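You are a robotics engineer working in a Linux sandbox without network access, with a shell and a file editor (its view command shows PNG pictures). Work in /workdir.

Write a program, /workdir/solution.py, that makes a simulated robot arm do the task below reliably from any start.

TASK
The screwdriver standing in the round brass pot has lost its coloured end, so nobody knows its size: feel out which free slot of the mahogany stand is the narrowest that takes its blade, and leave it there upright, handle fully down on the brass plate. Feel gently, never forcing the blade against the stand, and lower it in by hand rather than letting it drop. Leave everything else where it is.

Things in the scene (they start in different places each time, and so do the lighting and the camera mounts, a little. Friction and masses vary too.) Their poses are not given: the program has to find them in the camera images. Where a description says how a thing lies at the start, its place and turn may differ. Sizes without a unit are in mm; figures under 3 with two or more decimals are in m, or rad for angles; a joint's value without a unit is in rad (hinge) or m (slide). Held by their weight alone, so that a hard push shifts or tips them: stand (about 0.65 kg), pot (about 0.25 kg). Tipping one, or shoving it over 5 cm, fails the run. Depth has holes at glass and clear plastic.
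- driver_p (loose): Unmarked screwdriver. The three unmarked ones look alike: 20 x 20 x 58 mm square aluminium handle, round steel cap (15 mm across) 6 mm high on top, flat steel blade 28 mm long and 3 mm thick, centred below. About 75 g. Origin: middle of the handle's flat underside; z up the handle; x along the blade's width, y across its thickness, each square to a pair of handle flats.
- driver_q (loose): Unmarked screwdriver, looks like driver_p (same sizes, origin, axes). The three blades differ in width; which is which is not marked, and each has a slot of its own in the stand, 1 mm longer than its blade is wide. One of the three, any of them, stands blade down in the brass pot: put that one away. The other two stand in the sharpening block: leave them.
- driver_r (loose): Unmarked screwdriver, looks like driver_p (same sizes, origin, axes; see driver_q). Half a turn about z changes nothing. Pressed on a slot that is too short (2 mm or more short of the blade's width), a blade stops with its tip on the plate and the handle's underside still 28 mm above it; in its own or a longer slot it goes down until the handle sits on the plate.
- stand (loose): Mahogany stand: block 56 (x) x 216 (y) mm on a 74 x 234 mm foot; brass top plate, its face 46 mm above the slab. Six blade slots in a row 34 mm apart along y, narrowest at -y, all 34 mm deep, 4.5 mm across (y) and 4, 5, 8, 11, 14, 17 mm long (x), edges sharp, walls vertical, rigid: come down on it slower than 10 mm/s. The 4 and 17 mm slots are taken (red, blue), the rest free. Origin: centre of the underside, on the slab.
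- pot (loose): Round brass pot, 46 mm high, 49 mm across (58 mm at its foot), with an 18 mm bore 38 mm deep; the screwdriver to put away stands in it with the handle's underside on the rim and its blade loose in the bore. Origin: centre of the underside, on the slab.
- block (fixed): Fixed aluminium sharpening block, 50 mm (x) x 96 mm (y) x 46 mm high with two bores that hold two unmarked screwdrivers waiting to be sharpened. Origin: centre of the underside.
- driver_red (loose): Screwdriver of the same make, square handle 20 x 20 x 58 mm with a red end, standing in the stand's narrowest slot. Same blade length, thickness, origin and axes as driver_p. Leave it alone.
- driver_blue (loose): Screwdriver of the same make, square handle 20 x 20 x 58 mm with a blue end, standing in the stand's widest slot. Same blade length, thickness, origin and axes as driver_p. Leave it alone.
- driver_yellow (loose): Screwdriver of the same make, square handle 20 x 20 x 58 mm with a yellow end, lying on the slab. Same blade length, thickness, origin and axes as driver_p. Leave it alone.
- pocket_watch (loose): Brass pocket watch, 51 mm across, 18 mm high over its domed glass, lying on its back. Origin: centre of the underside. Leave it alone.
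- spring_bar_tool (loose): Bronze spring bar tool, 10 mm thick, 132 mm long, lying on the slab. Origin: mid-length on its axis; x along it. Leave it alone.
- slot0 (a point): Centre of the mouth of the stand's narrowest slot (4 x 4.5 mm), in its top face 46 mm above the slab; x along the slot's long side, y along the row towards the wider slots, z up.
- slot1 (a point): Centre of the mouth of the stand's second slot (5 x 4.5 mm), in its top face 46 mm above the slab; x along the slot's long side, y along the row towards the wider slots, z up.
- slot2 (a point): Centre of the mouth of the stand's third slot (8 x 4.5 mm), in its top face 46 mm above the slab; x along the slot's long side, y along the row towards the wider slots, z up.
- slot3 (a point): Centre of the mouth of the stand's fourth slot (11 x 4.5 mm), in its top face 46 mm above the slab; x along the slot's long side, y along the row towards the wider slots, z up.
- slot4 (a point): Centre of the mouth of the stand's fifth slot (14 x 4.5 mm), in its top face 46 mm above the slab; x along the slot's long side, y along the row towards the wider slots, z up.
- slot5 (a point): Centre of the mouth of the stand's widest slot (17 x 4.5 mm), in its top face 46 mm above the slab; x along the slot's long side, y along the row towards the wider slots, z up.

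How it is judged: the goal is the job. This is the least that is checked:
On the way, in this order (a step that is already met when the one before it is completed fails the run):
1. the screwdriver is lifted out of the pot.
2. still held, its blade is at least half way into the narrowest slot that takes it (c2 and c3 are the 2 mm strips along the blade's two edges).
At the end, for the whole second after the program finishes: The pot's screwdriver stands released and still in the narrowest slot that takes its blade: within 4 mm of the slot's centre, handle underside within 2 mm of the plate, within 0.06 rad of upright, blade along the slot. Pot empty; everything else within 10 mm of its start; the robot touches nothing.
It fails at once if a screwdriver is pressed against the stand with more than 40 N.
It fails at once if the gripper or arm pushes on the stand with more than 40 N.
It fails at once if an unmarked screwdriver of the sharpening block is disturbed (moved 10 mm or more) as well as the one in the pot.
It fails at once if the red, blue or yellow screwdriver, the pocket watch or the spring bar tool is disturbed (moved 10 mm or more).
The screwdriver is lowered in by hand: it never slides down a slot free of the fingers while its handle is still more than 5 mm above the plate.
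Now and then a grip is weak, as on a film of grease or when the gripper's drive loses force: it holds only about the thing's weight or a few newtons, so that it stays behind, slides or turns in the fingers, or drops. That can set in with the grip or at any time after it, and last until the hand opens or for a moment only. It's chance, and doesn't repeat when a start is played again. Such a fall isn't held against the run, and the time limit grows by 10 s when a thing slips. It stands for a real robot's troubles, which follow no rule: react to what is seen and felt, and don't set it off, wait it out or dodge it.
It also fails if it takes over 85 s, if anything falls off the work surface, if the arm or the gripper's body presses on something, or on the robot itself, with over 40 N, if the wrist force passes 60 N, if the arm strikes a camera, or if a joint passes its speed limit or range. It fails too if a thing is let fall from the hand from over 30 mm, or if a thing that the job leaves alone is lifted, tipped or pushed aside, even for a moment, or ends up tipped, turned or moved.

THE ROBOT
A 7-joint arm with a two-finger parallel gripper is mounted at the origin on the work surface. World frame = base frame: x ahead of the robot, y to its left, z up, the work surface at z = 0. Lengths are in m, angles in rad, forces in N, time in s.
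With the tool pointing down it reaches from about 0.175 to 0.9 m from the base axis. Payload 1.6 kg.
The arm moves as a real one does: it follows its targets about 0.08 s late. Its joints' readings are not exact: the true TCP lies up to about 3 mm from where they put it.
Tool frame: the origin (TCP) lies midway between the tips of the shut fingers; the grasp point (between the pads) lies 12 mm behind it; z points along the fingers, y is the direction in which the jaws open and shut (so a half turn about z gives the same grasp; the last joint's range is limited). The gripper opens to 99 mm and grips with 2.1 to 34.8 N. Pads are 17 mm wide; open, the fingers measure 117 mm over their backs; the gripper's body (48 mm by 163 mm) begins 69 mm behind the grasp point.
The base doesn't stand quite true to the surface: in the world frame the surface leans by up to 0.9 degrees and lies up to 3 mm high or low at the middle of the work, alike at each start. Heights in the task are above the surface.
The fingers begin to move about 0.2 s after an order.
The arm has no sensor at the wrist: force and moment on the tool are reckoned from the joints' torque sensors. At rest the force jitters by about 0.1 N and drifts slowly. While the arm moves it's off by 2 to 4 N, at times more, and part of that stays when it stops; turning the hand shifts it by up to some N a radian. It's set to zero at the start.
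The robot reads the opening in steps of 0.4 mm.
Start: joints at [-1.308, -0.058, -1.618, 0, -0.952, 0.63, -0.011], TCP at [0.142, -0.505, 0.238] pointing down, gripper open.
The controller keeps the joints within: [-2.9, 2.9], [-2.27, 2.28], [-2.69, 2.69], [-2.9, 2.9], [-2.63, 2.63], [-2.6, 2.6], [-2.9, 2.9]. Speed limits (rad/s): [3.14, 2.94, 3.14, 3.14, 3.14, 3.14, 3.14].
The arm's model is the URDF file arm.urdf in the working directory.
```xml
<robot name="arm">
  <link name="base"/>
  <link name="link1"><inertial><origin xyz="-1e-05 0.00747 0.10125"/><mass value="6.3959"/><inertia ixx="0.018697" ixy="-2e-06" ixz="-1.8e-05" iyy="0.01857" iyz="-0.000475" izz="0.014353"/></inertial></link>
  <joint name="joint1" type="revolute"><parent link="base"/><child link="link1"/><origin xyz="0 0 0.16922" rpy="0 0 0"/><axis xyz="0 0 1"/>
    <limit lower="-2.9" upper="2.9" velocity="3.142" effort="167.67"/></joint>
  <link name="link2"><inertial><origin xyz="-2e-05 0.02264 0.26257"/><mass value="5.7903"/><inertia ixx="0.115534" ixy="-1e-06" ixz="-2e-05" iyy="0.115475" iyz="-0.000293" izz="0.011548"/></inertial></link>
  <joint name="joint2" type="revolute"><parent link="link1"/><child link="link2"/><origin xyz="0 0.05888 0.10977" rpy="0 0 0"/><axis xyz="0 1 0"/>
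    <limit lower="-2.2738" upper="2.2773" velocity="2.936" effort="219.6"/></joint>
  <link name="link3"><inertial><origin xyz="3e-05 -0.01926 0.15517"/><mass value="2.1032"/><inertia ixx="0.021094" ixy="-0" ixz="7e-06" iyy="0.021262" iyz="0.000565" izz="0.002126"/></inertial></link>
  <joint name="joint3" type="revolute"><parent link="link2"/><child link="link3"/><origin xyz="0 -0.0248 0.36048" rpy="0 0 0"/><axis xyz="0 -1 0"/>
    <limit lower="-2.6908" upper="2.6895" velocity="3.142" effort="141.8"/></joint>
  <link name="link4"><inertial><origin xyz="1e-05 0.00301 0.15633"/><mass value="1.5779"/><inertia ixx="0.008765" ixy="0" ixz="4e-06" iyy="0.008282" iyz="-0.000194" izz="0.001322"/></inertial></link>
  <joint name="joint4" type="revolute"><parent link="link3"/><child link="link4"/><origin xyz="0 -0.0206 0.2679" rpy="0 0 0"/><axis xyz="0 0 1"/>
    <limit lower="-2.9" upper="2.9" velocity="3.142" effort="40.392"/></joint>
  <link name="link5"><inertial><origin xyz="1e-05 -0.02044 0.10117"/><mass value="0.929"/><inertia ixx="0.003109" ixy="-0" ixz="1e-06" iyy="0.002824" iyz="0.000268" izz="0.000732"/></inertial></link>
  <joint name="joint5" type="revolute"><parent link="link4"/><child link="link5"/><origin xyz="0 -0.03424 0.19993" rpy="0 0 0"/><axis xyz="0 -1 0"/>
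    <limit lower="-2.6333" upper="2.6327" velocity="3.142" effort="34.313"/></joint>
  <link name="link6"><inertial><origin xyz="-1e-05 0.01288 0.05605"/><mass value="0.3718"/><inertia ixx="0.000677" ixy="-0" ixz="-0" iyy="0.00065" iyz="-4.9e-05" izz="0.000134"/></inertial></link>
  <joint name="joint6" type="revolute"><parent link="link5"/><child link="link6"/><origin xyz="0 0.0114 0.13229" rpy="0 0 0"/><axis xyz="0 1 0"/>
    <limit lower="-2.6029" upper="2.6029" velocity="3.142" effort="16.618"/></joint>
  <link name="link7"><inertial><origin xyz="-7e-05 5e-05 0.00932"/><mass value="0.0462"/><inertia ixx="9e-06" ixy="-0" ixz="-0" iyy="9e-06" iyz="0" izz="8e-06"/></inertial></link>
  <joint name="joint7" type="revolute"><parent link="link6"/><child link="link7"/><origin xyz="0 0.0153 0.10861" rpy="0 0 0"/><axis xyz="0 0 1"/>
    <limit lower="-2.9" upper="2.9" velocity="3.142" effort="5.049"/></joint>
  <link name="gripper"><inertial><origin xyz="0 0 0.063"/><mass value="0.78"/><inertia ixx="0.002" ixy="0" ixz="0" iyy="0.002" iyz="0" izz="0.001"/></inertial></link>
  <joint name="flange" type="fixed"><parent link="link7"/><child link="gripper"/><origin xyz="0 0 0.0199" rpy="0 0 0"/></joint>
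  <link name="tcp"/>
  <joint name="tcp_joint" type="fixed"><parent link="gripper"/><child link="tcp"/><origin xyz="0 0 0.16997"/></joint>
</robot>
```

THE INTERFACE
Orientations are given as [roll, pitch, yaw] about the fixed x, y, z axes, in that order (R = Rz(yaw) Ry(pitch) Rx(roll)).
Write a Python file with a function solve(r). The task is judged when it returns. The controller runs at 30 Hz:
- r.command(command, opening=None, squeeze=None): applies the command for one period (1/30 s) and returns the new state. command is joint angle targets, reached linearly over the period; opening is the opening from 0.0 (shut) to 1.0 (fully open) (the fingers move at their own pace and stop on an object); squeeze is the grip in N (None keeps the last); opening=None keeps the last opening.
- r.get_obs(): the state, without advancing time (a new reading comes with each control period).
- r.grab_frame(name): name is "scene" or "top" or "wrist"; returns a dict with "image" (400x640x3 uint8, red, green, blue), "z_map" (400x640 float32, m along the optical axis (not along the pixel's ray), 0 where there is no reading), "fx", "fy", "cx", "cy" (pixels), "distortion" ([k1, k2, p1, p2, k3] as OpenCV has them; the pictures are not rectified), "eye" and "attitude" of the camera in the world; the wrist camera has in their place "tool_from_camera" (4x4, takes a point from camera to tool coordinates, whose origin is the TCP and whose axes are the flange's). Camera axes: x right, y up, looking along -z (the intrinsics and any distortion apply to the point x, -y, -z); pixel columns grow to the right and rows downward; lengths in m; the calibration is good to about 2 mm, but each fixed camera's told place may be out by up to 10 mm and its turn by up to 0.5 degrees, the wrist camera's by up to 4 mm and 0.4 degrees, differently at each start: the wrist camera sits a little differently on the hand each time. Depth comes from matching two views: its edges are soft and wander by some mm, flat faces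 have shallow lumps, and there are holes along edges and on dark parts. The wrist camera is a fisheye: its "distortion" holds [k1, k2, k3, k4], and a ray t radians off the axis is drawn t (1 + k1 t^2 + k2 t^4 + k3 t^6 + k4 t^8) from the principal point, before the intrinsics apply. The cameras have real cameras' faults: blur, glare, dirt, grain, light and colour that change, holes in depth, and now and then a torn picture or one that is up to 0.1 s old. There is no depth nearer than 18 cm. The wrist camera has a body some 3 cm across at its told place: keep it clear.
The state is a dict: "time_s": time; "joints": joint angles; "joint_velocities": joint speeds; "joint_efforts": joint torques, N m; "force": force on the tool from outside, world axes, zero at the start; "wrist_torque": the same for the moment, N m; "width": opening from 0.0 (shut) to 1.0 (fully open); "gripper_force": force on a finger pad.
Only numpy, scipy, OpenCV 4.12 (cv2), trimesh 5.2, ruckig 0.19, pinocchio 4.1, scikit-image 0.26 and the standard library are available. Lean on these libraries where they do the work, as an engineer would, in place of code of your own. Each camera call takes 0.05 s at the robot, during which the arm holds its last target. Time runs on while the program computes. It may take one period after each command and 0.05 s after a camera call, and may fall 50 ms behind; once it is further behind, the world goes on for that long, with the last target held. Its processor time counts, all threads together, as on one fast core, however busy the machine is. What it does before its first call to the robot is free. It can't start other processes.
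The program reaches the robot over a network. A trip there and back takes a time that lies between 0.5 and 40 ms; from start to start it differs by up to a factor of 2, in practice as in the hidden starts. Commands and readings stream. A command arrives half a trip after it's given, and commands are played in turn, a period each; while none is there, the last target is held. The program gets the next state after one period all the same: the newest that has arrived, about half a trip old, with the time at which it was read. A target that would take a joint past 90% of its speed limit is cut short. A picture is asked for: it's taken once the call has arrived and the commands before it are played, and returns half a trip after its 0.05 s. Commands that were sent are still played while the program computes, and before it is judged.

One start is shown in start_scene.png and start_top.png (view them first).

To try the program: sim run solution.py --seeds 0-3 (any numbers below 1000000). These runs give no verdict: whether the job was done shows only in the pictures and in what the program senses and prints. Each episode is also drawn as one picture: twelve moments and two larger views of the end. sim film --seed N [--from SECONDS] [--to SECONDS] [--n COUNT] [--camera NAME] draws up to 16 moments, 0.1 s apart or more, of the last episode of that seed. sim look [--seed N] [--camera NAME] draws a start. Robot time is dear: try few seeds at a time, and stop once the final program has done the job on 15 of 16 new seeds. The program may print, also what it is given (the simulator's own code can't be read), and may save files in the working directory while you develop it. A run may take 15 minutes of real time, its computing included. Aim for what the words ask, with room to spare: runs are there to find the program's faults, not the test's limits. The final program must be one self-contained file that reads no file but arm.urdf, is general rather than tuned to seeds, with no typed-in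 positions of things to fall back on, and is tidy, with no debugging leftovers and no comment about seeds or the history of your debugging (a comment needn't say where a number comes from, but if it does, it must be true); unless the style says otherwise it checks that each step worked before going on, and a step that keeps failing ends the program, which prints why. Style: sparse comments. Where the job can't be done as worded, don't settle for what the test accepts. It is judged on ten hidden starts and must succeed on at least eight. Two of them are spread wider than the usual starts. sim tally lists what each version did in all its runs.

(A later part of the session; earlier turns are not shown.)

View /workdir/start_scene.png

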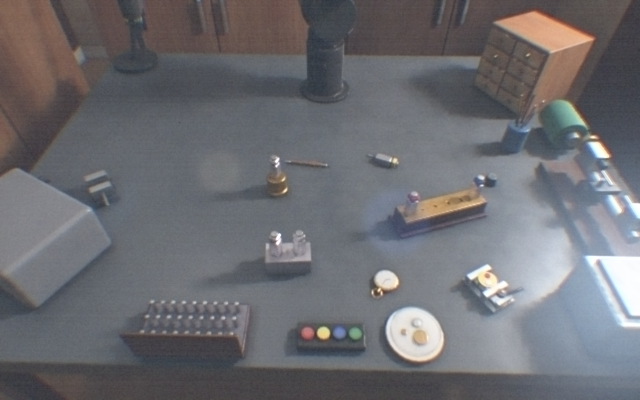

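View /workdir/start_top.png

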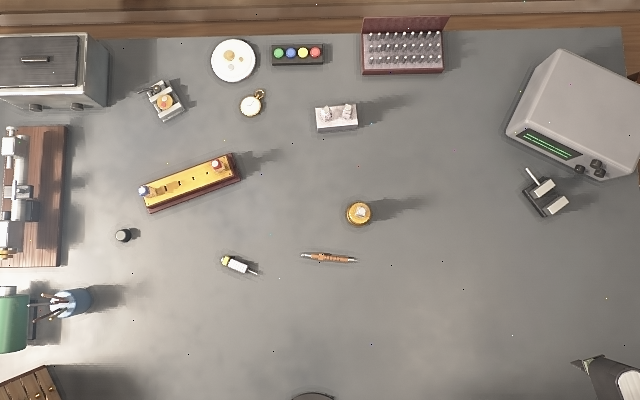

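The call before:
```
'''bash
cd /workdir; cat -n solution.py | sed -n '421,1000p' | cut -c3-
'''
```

```text
 421	    match = cv2.matchTemplate(after[:, None], before[start:stop, None], cv2.TM_CCOEFF_NORMED).ravel()
 422	    best = peak(match - 0.1 * (abs(np.arange(len(match)) - start) > 15))
 423	    return (best - start) * step, match[round(best)]
 424	
 425	
 426	def measure_slot(view, stand, centre, length):
 427	    """Centre of a slot in the stand frame, from its two ends and its edge nearest the camera.
 428	
 429	    The far edge is no guide, as the lit wall under it shows.
 430	    """
 431	    step = 0.1 * MM
 432	    half, middle = round(length / 2 / step), round(length / 2 / step) + 45
 433	    xs, ys = np.arange(-middle, middle + 1) * step, np.arange(-45, 96) * step
 434	    grey = view.sample(stand @ shift(*centre), grid(xs, ys)).mean(2)
 435	    columns, x = np.arange(len(xs)), middle
 436	    for _ in range(2):
 437	        inner = grey[:, round(x) - half + 8:round(x) + half - 7].mean(1)
 438	        rise = ndimage.gaussian_filter1d(inner, 4, order=1)
 439	        near = peak(rise * (abs(ys - SLOT_WIDTH / 2) < 3 * MM))
 440	        row = round(near)
 441	        # Dividing by the brass just in front evens out shadows; the cap at 1 takes out glints.
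 442	        shade = np.minimum(grey[row - 28:row - 8].mean(0) / (grey[row + 10:row + 30].mean(0) + 1), 1)
 443	        slope = ndimage.gaussian_filter1d(shade, 3, order=1)
 444	        x = half + np.argmax(np.maximum(slope[2 * half:], 0) ** 0.5 + np.maximum(-slope[:-2 * half], 0) ** 0.5)
 445	        left, right = (peak(side * slope * (abs(columns - x - side * half) < 9)) for side in (-1, 1))
 446	    if shade[x - half + 8:x + half - 7].mean() > 0.92 or abs(right - left - 2 * half) > 12 or abs(x - middle) > 35:
 447	        return None
 448	    # Light bleeds over the near edge as it does over the ends, whose true distance is known.
 449	    near += np.clip(half - (right - left) / 2, 0, 4)
 450	    return np.asarray(centre) + (xs[0] + step * (left + right) / 2, ys[0] + step * near - SLOT_WIDTH / 2)
 451	
 452	
 453	def find_slots(view, stand):
 454	    """The stand frame set on the row of free slots and each slot's y in it, or None."""
 455	    stand = on_slab(view.slab(), stand[:2, 3], heading(stand)) @ shift(z=PLATE_HEIGHT)
 456	    step = 0.5 * MM
 457	    x, y, _ = np.moveaxis(grid(np.arange(-22, 23) * step, np.arange(-116, 117) * step), -1, 0)
 458	    row = sum((abs(x) < length / 2) & (abs(y - at) < SLOT_WIDTH / 2) for length, at in zip(SLOT_LENGTHS, SLOT_Y))
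 459	    row = cv2.GaussianBlur(row.astype(np.float32), (0, 0), 1.2)
 460	    grey = view.sample(stand, grid(np.arange(-80, 81) * step, np.arange(-166, 167) * step)).mean(2)
 461	    grey = cv2.GaussianBlur(grey, (0, 0), 1)
 462	    lit = cv2.morphologyEx(grey, cv2.MORPH_CLOSE, np.ones((17, 1)))
 463	    dark = (lit - grey) / (lit + 10)
 464	    fits = []
 465	    for yaw in np.arange(-0.14, 0.15, 0.02):
 466	        turned = cv2.warpAffine(dark, cv2.getRotationMatrix2D((80, 166), np.degrees(yaw), 1), dark.shape[::-1])
 467	        for ys, pattern in ((SLOT_Y, row), (-SLOT_Y, row[::-1])):
 468	            _, score, _, at = cv2.minMaxLoc(cv2.matchTemplate(turned, pattern, cv2.TM_CCOEFF_NORMED))
 469	            fits.append((score, yaw, ys, (np.array(at) - (58, 50)) * step))
 470	    score, yaw, ys, xy = max(fits, key=lambda fit: fit[0])
 471	    if score < 0.5:
 472	        return None
 473	    stand = stand @ turn("z", yaw) @ shift(*xy)
 474	    seen = {y: measure_slot(view, stand, (0, y), length) for y, length in zip(ys, SLOT_LENGTHS)}
 475	    seen = {y: xy for y, xy in seen.items() if xy is not None}
 476	    return stand @ row_through(seen) if len(seen) > 2 else stand, ys
 477	
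 478	
 479	def row_through(seen):
 480	    """Correction of the stand frame, from measured slot centres keyed by their nominal y."""
 481	    if not seen:
 482	        return np.eye(4)
 483	    ys, points = np.array(list(seen)), np.array(list(seen.values()))
 484	    yaw = -np.polyfit(ys, points[:, 0], 1)[0] if len(seen) > 1 else 0.0
 485	    return shift(*points.mean(0)) @ turn("z", yaw) @ shift(y=-ys.mean())
 486	
 487	
 488	# The robot
 489	
 490	class Robot:
 491	    def __init__(self, link):
 492	        self.link = link
 493	        self.state = link.get_obs()
 494	        self.q = np.array(self.state["joints"])
 495	        self.opening = MAX_OPENING
 496	        self.holding = False
 497	        self.last_held_at = self.q
 498	        self.rays = {}
 499	        self.mount_error = np.eye(4)
 500	
 501	    @property
 502	    def target(self):
 503	        return forward(self.q)
 504	
 505	    @property
 506	    def tool(self):
 507	        return forward(self.state["joints"])
 508	
 509	    @property
 510	    def gap(self):
 511	        return self.state["width"] * MAX_OPENING
 512	
 513	    def step(self, q):
 514	        self.q = q
 515	        self.state = self.link.command(q, opening=self.opening / MAX_OPENING, squeeze=SQUEEZE)
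 516	        if self.holding and self.gap > 10 * MM:
 517	            self.last_held_at = q
 518	
 519	    def check_hold(self):
 520	        if self.holding and self.gap < 10 * MM:
 521	            self.holding = False
 522	            raise Dropped("the screwdriver has left the fingers")
 523	
 524	    def rest(self, seconds):
 525	        for _ in range(round(seconds / DT)):
 526	            self.step(self.q)
 527	        self.check_hold()
 528	
 529	    def can_reach(self, *goals):
 530	        """Whether the arm can go through poses in turn, staying well inside its joints' ranges."""
 531	        q = self.q
 532	        for goal in goals:
 533	            try:
 534	                q = plan(q, goal, 0.6, 1.3)[-1]
 535	            except Failed:
 536	                return False
 537	            if (abs(q) > MODEL.upperPositionLimit - 0.25).any():
 538	                return False
 539	        return True
 540	
 541	    def move(self, goal, speed=0.4, acceleration=None):
 542	        for q in plan(self.q, goal, speed, acceleration or (0.7 if self.holding else 1.3)):
 543	            self.step(q)
 544	        self.check_hold()
 545	
 546	    def rise_to(self, height):
 547	        if height > self.target[2, 3]:
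 548	            self.move(shift(z=height - self.target[2, 3]) @ self.target, speed=0.2)
 549	
 550	    def feel(self, site, distance, speed, limit):
 551	        """Creep down a site's z axis; True if an upward force rose by the limit and stopped the hand.
 552	
 553	        The reading wanders as the arm moves, so it is compared with its recent past.
 554	        """
 555	        up, start = site[:3, 2], self.target
 556	        forces = [up @ self.state["force"]] * 10
 557	        for along in [*np.arange(speed * DT, distance, speed * DT), *[distance] * 6]:
 558	            self.step(inverse(shift(*(-along * up)) @ start, self.q))
 559	            self.check_hold()
 560	            forces.append(up @ self.state["force"])
 561	            if forces[-1] - np.median(forces[-24:-4]) > limit or forces[-1] - forces[0] > limit + 6:
 562	                self.q = inverse(shift(*(up * (up @ (self.tool - self.target)[:3, 3]))) @ self.target, self.q)
 563	                return True
 564	        return False
 565	
 566	    def close(self):
 567	        self.opening = 0.0
 568	        for _ in range(45):
 569	            self.step(self.q)
 570	            if self.state["gripper_force"] > 1.5 or self.gap < 10 * MM:
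 571	                break
 572	        self.rest(0.2)
 573	        self.holding, self.last_held_at = abs(self.gap - HANDLE_WIDTH) < 2 * MM, self.q
 574	        return self.holding
 575	
 576	    def open(self, opening):
 577	        self.holding, self.opening = False, opening
 578	        for _ in range(45):
 579	            self.step(self.q)
 580	            if self.gap > opening - 3 * MM:
 581	                return
 582	        raise Failed("the fingers do not open")
 583	
 584	    def look(self, name="wrist", settle=0.25):
 585	        self.rest(settle)
 586	        frames, joints = [], []
 587	        for _ in range(3):
 588	            frames.append(self.link.grab_frame(name))
 589	            self.state = self.link.get_obs()
 590	            joints.append(self.state["joints"])
 591	        first = frames[0]
 592	        if name not in self.rays:
 593	            self.rays[name] = pixel_rays(first)
 594	        if name == "wrist":
 595	            tool = forward(np.mean(joints, axis=0))
 596	            return View(frames, self.rays[name], tool @ self.mount_error @ first["tool_from_camera"], tool)
 597	        return View(frames, self.rays[name], shift(*first["eye"]) @ turn("xyz", first["attitude"]))
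 598	
 599	
 600	# The job
 601	
 602	class Job:
 603	    def __init__(self, link):
 604	        self.robot = Robot(link)
 605	        self.map, self.mapped_pot, self.stand = self.survey()
 606	        self.map_error = np.eye(4)
 607	        self.pot = None  # the driver frame of a screwdriver standing in the middle of the pot
 608	        self.slot_y = SLOT_Y
 609	        self.held = inv(grip_pose())  # the driver frame in the tool
 610	        self.width = self.ribs = None
 611	        self.slid = 0.0
 612	        self.first_slot = 0
 613	
 614	    def survey(self):
 615	        for wait in (0, 1, 2):
 616	            heights = HeightMap(self.robot.look("top", settle=wait))
 617	            pot, stand = heights.find_pot(), heights.find_stand()
 618	            if pot is not None and stand is not None:
 619	                return heights, pot, stand
 620	        raise Failed(f"the top camera does not show the {'pot' if pot is None else 'stand'}")
 621	
 622	    def log(self, message):
 623	        print(f"{self.robot.state['time_s']:5.1f} s  {message}")
 624	
 625	    def bring(self, site, x=0.0, y=0.0, z=0.0, **pace):
 626	        """Move the blade's tip to a place given in a site's frame."""
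 627	        self.robot.move(site @ shift(x, y, z) @ inv(self.held), **pace)
 628	
 629	    def tip_in(self, site):
 630	        return (inv(site) @ self.robot.tool @ self.held)[:3, 3]
 631	
 632	    def rise_clear(self):
 633	        tip = (self.robot.target @ self.held)[2, 3]
 634	        self.robot.rise_to(self.robot.target[2, 3] - tip + self.stand[2, 3] + CARRY_HEIGHT)
 635	
 636	    def hand_clears(self, tool):
 637	        return self.map.clearance(apply(self.map_error @ tool, HAND)) > 5 * MM
 638	
 639	    def look_down(self, site, yaw, height=0.18):
 640	        """Look from straight above a site, with the camera on the y side of the given heading."""
 641	        self.robot.move(shift(*site[:2, 3], height) @ turn("z", yaw) @ shift(y=-76 * MM) @ grip_pose(0, 0), speed=0.6)
 642	        return self.robot.look()
 643	
 644	    def square_to(self, driver, yaw):
 645	        """The driver frame's quarter turns that the last joint can reach, nearest a heading first."""
 646	        sites = [driver @ turn("z", k * np.pi / 2) for k in range(4)]
 647	        return sorted((site for site in sites if abs(twist(site @ grip_pose())) < MAX_TWIST),
 648	                      key=lambda site: (not self.hand_clears(site @ grip_pose()), abs(wrap(heading(site) - yaw))))
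 649	
 650	    # At the pot
 651	
 652	    def locate_in_pot(self):
 653	        """Find the handle from two sides, which also shows how far off the camera is mounted."""
 654	        self.robot.opening = 50 * MM
 655	        mapped = self.mapped_pot
 656	        for _ in range(3):
 657	            first_view = self.look_down(mapped, bearing(mapped) - np.pi / 2 - 0.4)
 658	            first = find_handle(first_view, mapped)
 659	            if first is None:
 660	                continue
 661	            second_view = self.look_down(first, heading(self.square_to(first, heading(self.stand))[0]))
 662	            second = find_handle(second_view, first)
 663	            if second is None:
 664	                continue
 665	            R1, R2 = first_view.tool[:2, :2], second_view.tool[:2, :2]
 666	            error = np.linalg.solve(R1 - R2, first[:2, 3] - second[:2, 3])
 667	            if norm(error) < 9 * MM:
 668	                break
 669	        else:
 670	            raise Failed("the screwdriver in the pot can't be made out")
 671	        self.robot.mount_error = shift(*-error)
 672	        slab = (first_view.slab() + second_view.slab()) / 2
 673	        driver = on_slab(slab, second[:2, 3] - R2 @ error, heading(second))
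 674	        driver[2, 3] = second[2, 3]
 675	        self.pot = driver @ shift(*find_bore(second_view, second))
 676	        self.map_error = shift(*(mapped - on_slab(slab, self.pot[:2, 3]))[:3, 3])
 677	        self.stand = inv(self.map_error) @ self.stand
 678	        return driver
 679	
 680	    def pick(self, driver):
 681	        """Lift a standing screwdriver, firmly gripped and with its blade's broad face to the camera."""
 682	        robot, widths, side = self.robot, [np.inf, np.inf], 0
 683	        site = self.square_to(driver, heading(robot.target @ inv(grip_pose())))[0]
 684	        for tries_left in range(4, -1, -1):
 685	            self.held = inv(grip_pose())
 686	            if abs(self.tip_in(site)[2]) > 20 * MM:
 687	                self.bring(site, z=45 * MM)
 688	            self.bring(site, speed=0.15)
 689	            robot.rest(0.15)
 690	            if not robot.close():
 691	                raise Dropped("the fingers did not close square on the handle")
 692	            self.bring(site, z=BLADE_LENGTH + 45 * MM, speed=0.15)
 693	            widths[side], held = measure_blade([robot.look()], self.held) or (0.0, None)
 694	            edge_on = held is None or widths[side] < min(widths[1 - side], 5.5 * MM)
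 695	            self.log(f"lifted; the blade looks {widths[side] / MM:.1f} mm wide")
 696	            if not edge_on:
 697	                self.width = widths[side]
 698	                self.accept(held, 6.5 * MM)
 699	                if robot.state["gripper_force"] > 0.85 * SQUEEZE or tries_left < 2:
 700	                    return
 701	                self.log("the grip has lost force")
 702	            site = self.put_back()
 703	            if edge_on:
 704	                self.bring(site, z=45 * MM)
 705	                site = next(other for other in self.square_to(site, heading(self.stand))
 706	                            if abs(np.sin(heading(other) - heading(site))) > 0.9)
 707	                side = 1 - side
 708	        raise Failed("the blade's broad face does not show")
 709	
 710	    def accept(self, held, tolerance):
 711	        """Take over a measured driver frame; one far from what was expected means a slip."""
 712	        _, y, z = (grip_pose() @ held)[:3, 3]
 713	        turned = abs((inv(self.held) @ held)[1, 3]) > tolerance
 714	        self.held, self.slid = held, z
 715	        if turned:
 716	            self.held = held @ turn("x", np.arctan2(y, GRIP_HEIGHT - z))
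 717	            raise Regrip("the screwdriver has turned in the fingers")
 718	        if abs(z) > 12 * MM:
 719	            raise Regrip("the screwdriver has slid in the fingers")
 720	
 721	    def put_back(self):
< truncated lines 302-304 >
...lf.held) - heading(self.pot))
 725	        if norm(self.tip_in(pot)[:2]) > 12 * MM:
 726	            self.rise_clear()
 727	            self.bring(pot, z=self.tip_in(pot)[2])
 728	        for y in np.array([0, 4, -4, 8, -8]) * MM:
 729	            self.bring(pot, 0, y, BLADE_LENGTH + 7 * MM, speed=0.15)
 730	            robot.rest(0.1)
 731	            if not robot.feel(pot, 16 * MM, 15 * MM, 3.5):
 732	                robot.feel(pot, 14 * MM, 30 * MM, 5) or robot.feel(pot, 11 * MM, 10 * MM, 2)
 733	                tip = self.tip_in(pot)
 734	                if tip[2] < 14 * MM:
 735	                    robot.open(50 * MM)
 736	                    return pot @ shift(*tip[:2])
 737	            self.bring(pot, 0, y, BLADE_LENGTH + 7 * MM, speed=0.1)
 738	        raise Failed("the blade does not go back into the pot")
 739	
 740	    # After a fall
 741	
 742	    def look_in_pot(self):
 743	        """Back off with the hand open; returns the frame of the screwdriver in the pot, or None."""
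 744	        self.robot.open(50 * MM)
 745	        self.robot.rise_to(0.18)
 746	        yaw = np.clip(twist(self.robot.target), -2, 2) + bearing(self.pot) - np.pi / 2
 747	        return find_handle(self.look_down(self.pot, yaw), self.pot)
 748	
 749	    def find_again(self):
 750	        driver = self.look_in_pot()
 751	        if driver is None:
 752	            raise Dropped("the screwdriver did not stay in the pot")
 753	        return driver
 754	
 755	    def recover(self):
 756	        """Find the screwdriver that has left the fingers and have it stand again; returns its frame."""
 757	        robot = self.robot
 758	        lost_at = (forward(robot.last_held_at) @ self.held)[:2, 3]
 759	        if norm(lost_at - self.pot[:2, 3]) < 40 * MM and (driver := self.look_in_pot()) is not None:
 760	            return driver
 761	        robot.open(50 * MM)
 762	        robot.rise_to(0.2)
 763	        robot.move(turn("z", -1.15) @ shift(0.36, 0, 0.25) @ turn("z", -np.pi / 2) @ grip_pose(0, 0), speed=0.7)
 764	        now = HeightMap(robot.look("top", settle=0.1))
 765	        if now.height_at(self.map_error @ self.pot) > 80 * MM:
 766	            return self.find_again()
 767	        site = inv(self.map_error) @ now.find_newcomer(self.map, lost_at)
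 768	        view = self.look_down(site, heading(self.stand), height=0.21)
 769	        x, y, _ = abs(apply(inv(self.stand), site[:3, 3]))
 770	        if x < 15 * MM and y < 2 * SLOT_PITCH and (driver := find_handle(view, site)) is not None:
 771	            if abs(apply(inv(self.stand), driver[:3, 3])[1]) < 1.7 * SLOT_PITCH:
 772	                return driver
 773	        lying = find_lying(view, site)
 774	        if lying is None:
 775	            raise Failed("the fallen screwdriver lies where it can't be made out")
 776	        self.stand_up(lying, self.slanted_grip(lying, view))
 777	        return self.find_again()
 778	
 779	    def slanted_grip(self, lying, view):
 780	        """A grip on a lying screwdriver, as the tool in its frame, for which there is room."""
 781	        x, y, z = view.cloud(lying).T
 782	        beside = (abs(abs(x) - 20 * MM) < 5 * MM) & (y > 3 * MM)
 783	        for slant, height, flip in product(np.radians([35, 45, 25, 15]), np.array([60, 47, 72]) * MM, (0, np.pi)):
 784	            reach = 12 * MM * np.cos(slant) + 8.5 * MM * np.sin(slant)
 785	            grip = shift(y=reach + 2 * MM - HANDLE_WIDTH / 2) @ grip_pose(np.pi / 2 - slant, height) @ turn("z", flip)
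 786	            under_fingers = beside & (z > height - 16 * MM) & (z < height + 12 * MM + np.tan(slant) * y)
 787	            tool = lying @ grip
 788	            if (under_fingers.sum() < 25 and abs(twist(tool)) < MAX_TWIST and self.hand_clears(tool)
 789	                    and self.robot.can_reach(shift(z=0.2 - tool[2, 3]) @ tool, tool)):
 790	                return grip
 791	        raise Failed("there is no room to grip the fallen screwdriver")
 792	
 793	    def stand_up(self, lying, grip):
 794	        """Pick up a lying screwdriver and stand it in the pot."""
 795	        robot, floor, tool = self.robot, lying @ turn("x", -np.pi / 2), lying @ grip
 796	        self.held = inv(grip)
 797	        robot.opening = 30 * MM
 798	        robot.move(shift(z=0.2 - tool[2, 3]) @ tool, speed=0.6)
 799	        robot.move(shift(z=26 * MM) @ tool, speed=0.25)
 800	        robot.rest(0.1)
 801	        # The finger tips find the surface that it lies on.
 802	        if robot.feel(floor, 20 * MM, 25 * MM, 6):
 803	            raise Failed("something is in the way of the fallen screwdriver")
 804	        robot.feel(floor, 14 * MM, 8 * MM, 3)
 805	        robot.move(shift(z=2 * MM) @ robot.target, speed=0.05)
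 806	        if not robot.close():
 807	            raise Dropped("the fingers missed the fallen screwdriver")
 808	        robot.rise_to(0.2)
 809	        upright = [self.pot @ turn("z", k * np.pi / 8) for k in range(16)]
 810	        # The arm is most at ease with the hand leaning to one side of its reach.
 811	        for pot in sorted(upright, key=lambda pot: abs(abs(twist(pot @ grip)) - 1.5) + 0.1 * abs(twist(pot @ grip) - twist(tool))):
 812	            if self.hand_clears(pot @ grip) and robot.can_reach(pot @ shift(z=0.12) @ grip, pot @ grip):
 813	                break
 814	        else:
 815	            raise Failed("there is no room to stand the screwdriver in the pot")
 816	        self.bring(pot, z=0.12)
 817	        self.put_back()
 818	
 819	    # At the stand
 820	
 821	    def choose_end(self):
 822	        """Put the camera on the end of the row from which the likely slots are not hidden.
 823	
 824	        Returns True if that changes the end.
 825	        """
 826	        other = self.stand @ turn("z", np.pi)
 827	        wrong_end = (self.width < SLOT_LENGTHS[1] + 0.8 * MM) != (self.slot_y[-1] > 0)
 828	        if wrong_end and abs(twist(other @ grip_pose())) < MAX_TWIST:
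 829	            self.stand, self.slot_y = other, -self.slot_y
 830	            return True
 831	        return False
 832	
 833	    def sight(self):
 834	        """Carry the screwdriver to the stand; measure the row of slots and the blade there."""
 835	        robot = self.robot
 836	        self.rise_clear()
 837	        self.choose_end()
 838	        side = np.copysign(1, self.tip_in(self.stand)[0])
 839	        for x, y in ((60, -10), (-60, -10), (75, -30), (-45, 0)):
 840	            self.bring(self.stand, side * x * MM, y * MM, CARRY_HEIGHT)
 841	            overview = robot.look()
 842	            row = find_slots(overview, self.stand)
 843	            if row is not None:
 844	                self.stand, self.slot_y = row
 845	                if not self.choose_end():
 846	                    break
 847	        else:
 848	            raise Failed("the slots are not to be seen")
 849	        # From here the blade shows against bare brass, between the two farthest slots.
 850	        camera = (inv(overview.tool @ self.held) @ overview.camera)[:3, 3]
 851	        self.bring(self.stand, *[side * 7 * MM, -29 * MM, 0] + camera * 70 * MM / camera[2])
 852	        view = robot.look()
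 853	        blade = measure_blade([overview, view], self.held)
 854	        if blade is None:
 855	            raise Regrip("the blade is not where it should be")
 856	        self.width = blade[0]
 857	        self.accept(blade[1], 3 * MM)
 858	        self.ribs = handle_profile(view, self.held)
 859	        slide, match = handle_slide(handle_profile(overview, self.held), self.ribs)
 860	        if abs(slide) > 1 * MM and match > 0.7:
 861	            raise Resight("the screwdriver slipped between two looks")
 862	
 863	    def track(self, view):
 864	        """Follow the handle's sliding in the fingers; returns how far it rose since the last look."""
 865	        _, y, z = self.tip_in(self.stand)
 866	        _, camera_y, camera_z = (inv(self.stand) @ view.camera)[:3, 3]
 867	        # The screwdriver at the near end of the row may hide the foot of the held one.
 868	        edge_y, edge_z = 2.5 * SLOT_PITCH - HANDLE_WIDTH / 2, HANDLE_LENGTH + CAP_HEIGHT
 869	        hidden = edge_z - z - (edge_y - y - HANDLE_WIDTH / 2) * (camera_z - edge_z) / max(camera_y - edge_y, MM)
 870	        slide, match = handle_slide(self.ribs, handle_profile(view, self.held), hidden + 3 * MM)
 871	        # Where glare spoils the match, the force alone has to do.
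 872	        if match < 0.55 or abs(slide) < 0.35 * MM:
 873	            slide = 0.0
 874	        if slide:
 875	            self.held, self.slid = self.held @ shift(z=slide), self.slid + slide
 876	            self.log(f"the handle slid {slide / MM:.1f} mm in the fingers")
 877	        if self.slid > 15 * MM:
 878	            raise Regrip("the screwdriver has slid too far in the fingers")
 879	        if hidden < BLADE_LENGTH or slide:
 880	            self.ribs = handle_profile(view, self.held)
 881	        return slide
 882	
 883	    def hover(self, xy, z):
 884	        """Hold the tip over a point of the plate and look.
 885	
 886	        It arrives from above, so that the joints' backlash is taken up as it will be going down.
 887	        """
 888	        self.bring(self.stand, *xy, z + 5 * MM, speed=0.2, acceleration=0.6)
 889	        self.bring(self.stand, *xy, z, speed=0.03, acceleration=0.3)
 890	        view = self.robot.look(settle=0.35)
 891	        if abs(self.track(view)) > 1 * MM:
 892	            raise Resight("the screwdriver has slipped in the air, and may have turned")
 893	        return view
 894	
 895	    def lower(self, z, speed, limit=TOUCH):
 896	        """Lower the tip to a height over the plate; True if it meets resistance on the way.
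 897	
 898	        A weak grip gives way before the force is felt, so the handle is watched too.
 899	        """
 900	        tip = (inv(self.stand) @ self.robot.target @ self.held)[2, 3]
 901	        stopped = self.robot.feel(self.stand, max(tip - z, 0), speed, limit)
 902	        return self.track(self.robot.look(settle=0.1)) > 0.5 * MM or stopped
 903	
 904	    def withdraw(self, xy):
 905	        self.bring(self.stand, *xy, 4 * MM, speed=0.05, acceleration=0.4)
 906	
 907	    def touch_plate(self):
 908	        """Find the plate's exact height by touching bare brass."""
 909	        xy = 0, -SLOT_PITCH
 910	        self.hover(xy, 14 * MM)
 911	        self.bring(self.stand, *xy, 4.5 * MM, speed=0.05, acceleration=0.3)
 912	        if not any(self.lower(z * MM, CREEP) for z in (-2, -5, -8)):
 913	            raise Regrip("the plate is not where it should be")
 914	        self.stand = self.stand @ shift(z=self.tip_in(self.stand)[2])
 915	        self.withdraw(xy)
 916	
 917	    def aim(self, k, seen):
 918	        """Hover over slot k and return its centre in the stand frame."""
 919	        y = self.slot_y[k]
 920	        guess = apply(row_through(seen), [0, y, 0])[:2]
 921	        view = self.hover(guess, HOVER)
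 922	        # The nearest slot is hidden by the screwdriver next to it.
 923	        centre = measure_slot(view, self.stand, guess, SLOT_LENGTHS[k]) if y < SLOT_PITCH else None
 924	        if centre is None:
 925	            return guess
 926	        seen[y] = centre
 927	        return centre
 928	
 929	    def enters(self, xy):
 930	        """Lower the tip gently at a point; True if it goes in, else it is raised again."""
 931	        self.bring(self.stand, *xy, 2.5 * MM, speed=0.02, acceleration=0.15)
 932	        if not any(self.lower(z * MM, CREEP) for z in (-2, -5)):
 933	            return True
 934	        self.withdraw(xy)
 935	        return False
 936	
 937	    def is_snug(self, xy):
 938	        """With the tip in a slot: has it too little play along the slot to suit a shorter one?"""
 939	        self.withdraw(xy)
 940	        return not any(self.enters(xy + (x * MM, 0)) for x in (2.1, -2.1)) and self.enters(xy)
 941	
 942	    def seat(self):
 943	        """Lower the screwdriver until its handle is felt on the plate."""
 944	        robot = self.robot
 945	        for _ in range(4):
 946	            before = robot.state["force"]
 947	            met = self.lower(2.5 * MM - BLADE_LENGTH, 8 * MM, 4) or self.lower(-2 * MM - BLADE_LENGTH, CREEP)
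 948	            if met and abs(BLADE_LENGTH + self.tip_in(self.stand)[2]) < 1.2 * MM:
 949	                return
 950	            # It binds: ease off, giving way to the side.
 951	            push = (robot.state["force"] - before)[:2]
 952	            robot.move(shift(*0.25 * MM * push / max(norm(push), 1), 1.5 * MM) @ robot.target, speed=0.02)
 953	            robot.rest(0.2)
 954	        raise Regrip("the handle does not come down on the plate")
 955	
 956	    def feel_for(self, k, seen, offsets):
 957	        """The point at which slot k takes the blade, or None."""
 958	        for n, offset in enumerate(offsets):
 959	            if n < 2:
 960	                centre = self.aim(k, seen)
 961	            if self.enters(centre + offset):
 962	                return centre + offset
 963	        return None
 964	
 965	    def fit(self):
 966	        """Try the slots from the narrowest up and seat the screwdriver in the first that takes it."""
 967	        seen, doubt = {}, False
 968	        for k in range(self.first_slot, len(SLOT_Y)):
 969	            name = f"the {SLOT_LENGTHS[k] / MM:.0f} mm slot"
 970	            # A refusal by a slot that looks long enough may be a near miss, so feel around it.
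 971	            looks_right = self.width < SLOT_LENGTHS[k] + 0.8 * MM
 972	            xy = self.feel_for(k, seen, SEARCH if looks_right else SEARCH[:1])
 973	            if xy is None:
 974	                self.log(f"{name} refuses the blade")
 975	                doubt |= looks_right
 976	                if not doubt:
 977	                    self.first_slot = k
 978	            elif doubt and not self.is_snug(xy):
 979	                raise Regrip(f"the blade is loose in {name}")
 980	            else:
 981	                self.log(f"{name} takes the blade")
 982	                return self.seat()
 983	        self.first_slot = 0
 984	        raise Regrip("no slot takes the blade")
 985	
 986	    def release(self):
 987	        """Let go, back off and see that the screwdriver stands on the plate."""
 988	        xy = self.tip_in(self.stand)[:2]
 989	        self.robot.open(36 * MM)
 990	        self.bring(self.stand, *xy, 60 * MM, speed=0.2)
 991	        points = self.robot.look().cloud(self.stand @ shift(*xy))
 992	        heights = points[norm(points[:, :2], axis=1) < 6 * MM, 2]
 993	        if len(heights) < 50:
 994	            self.log("released, but the camera can't confirm that it stands")
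 995	        elif abs(np.percentile(heights, 70) - HANDLE_LENGTH - CAP_HEIGHT) > 5 * MM:
 996	            raise Dropped("the screwdriver does not stand in its slot")
 997	        else:
 998	            self.log(f"released; its top stands {np.percentile(heights, 70) / MM:.1f} mm over the plate")
 999	
1000	    def stand_again(self, trouble):
```

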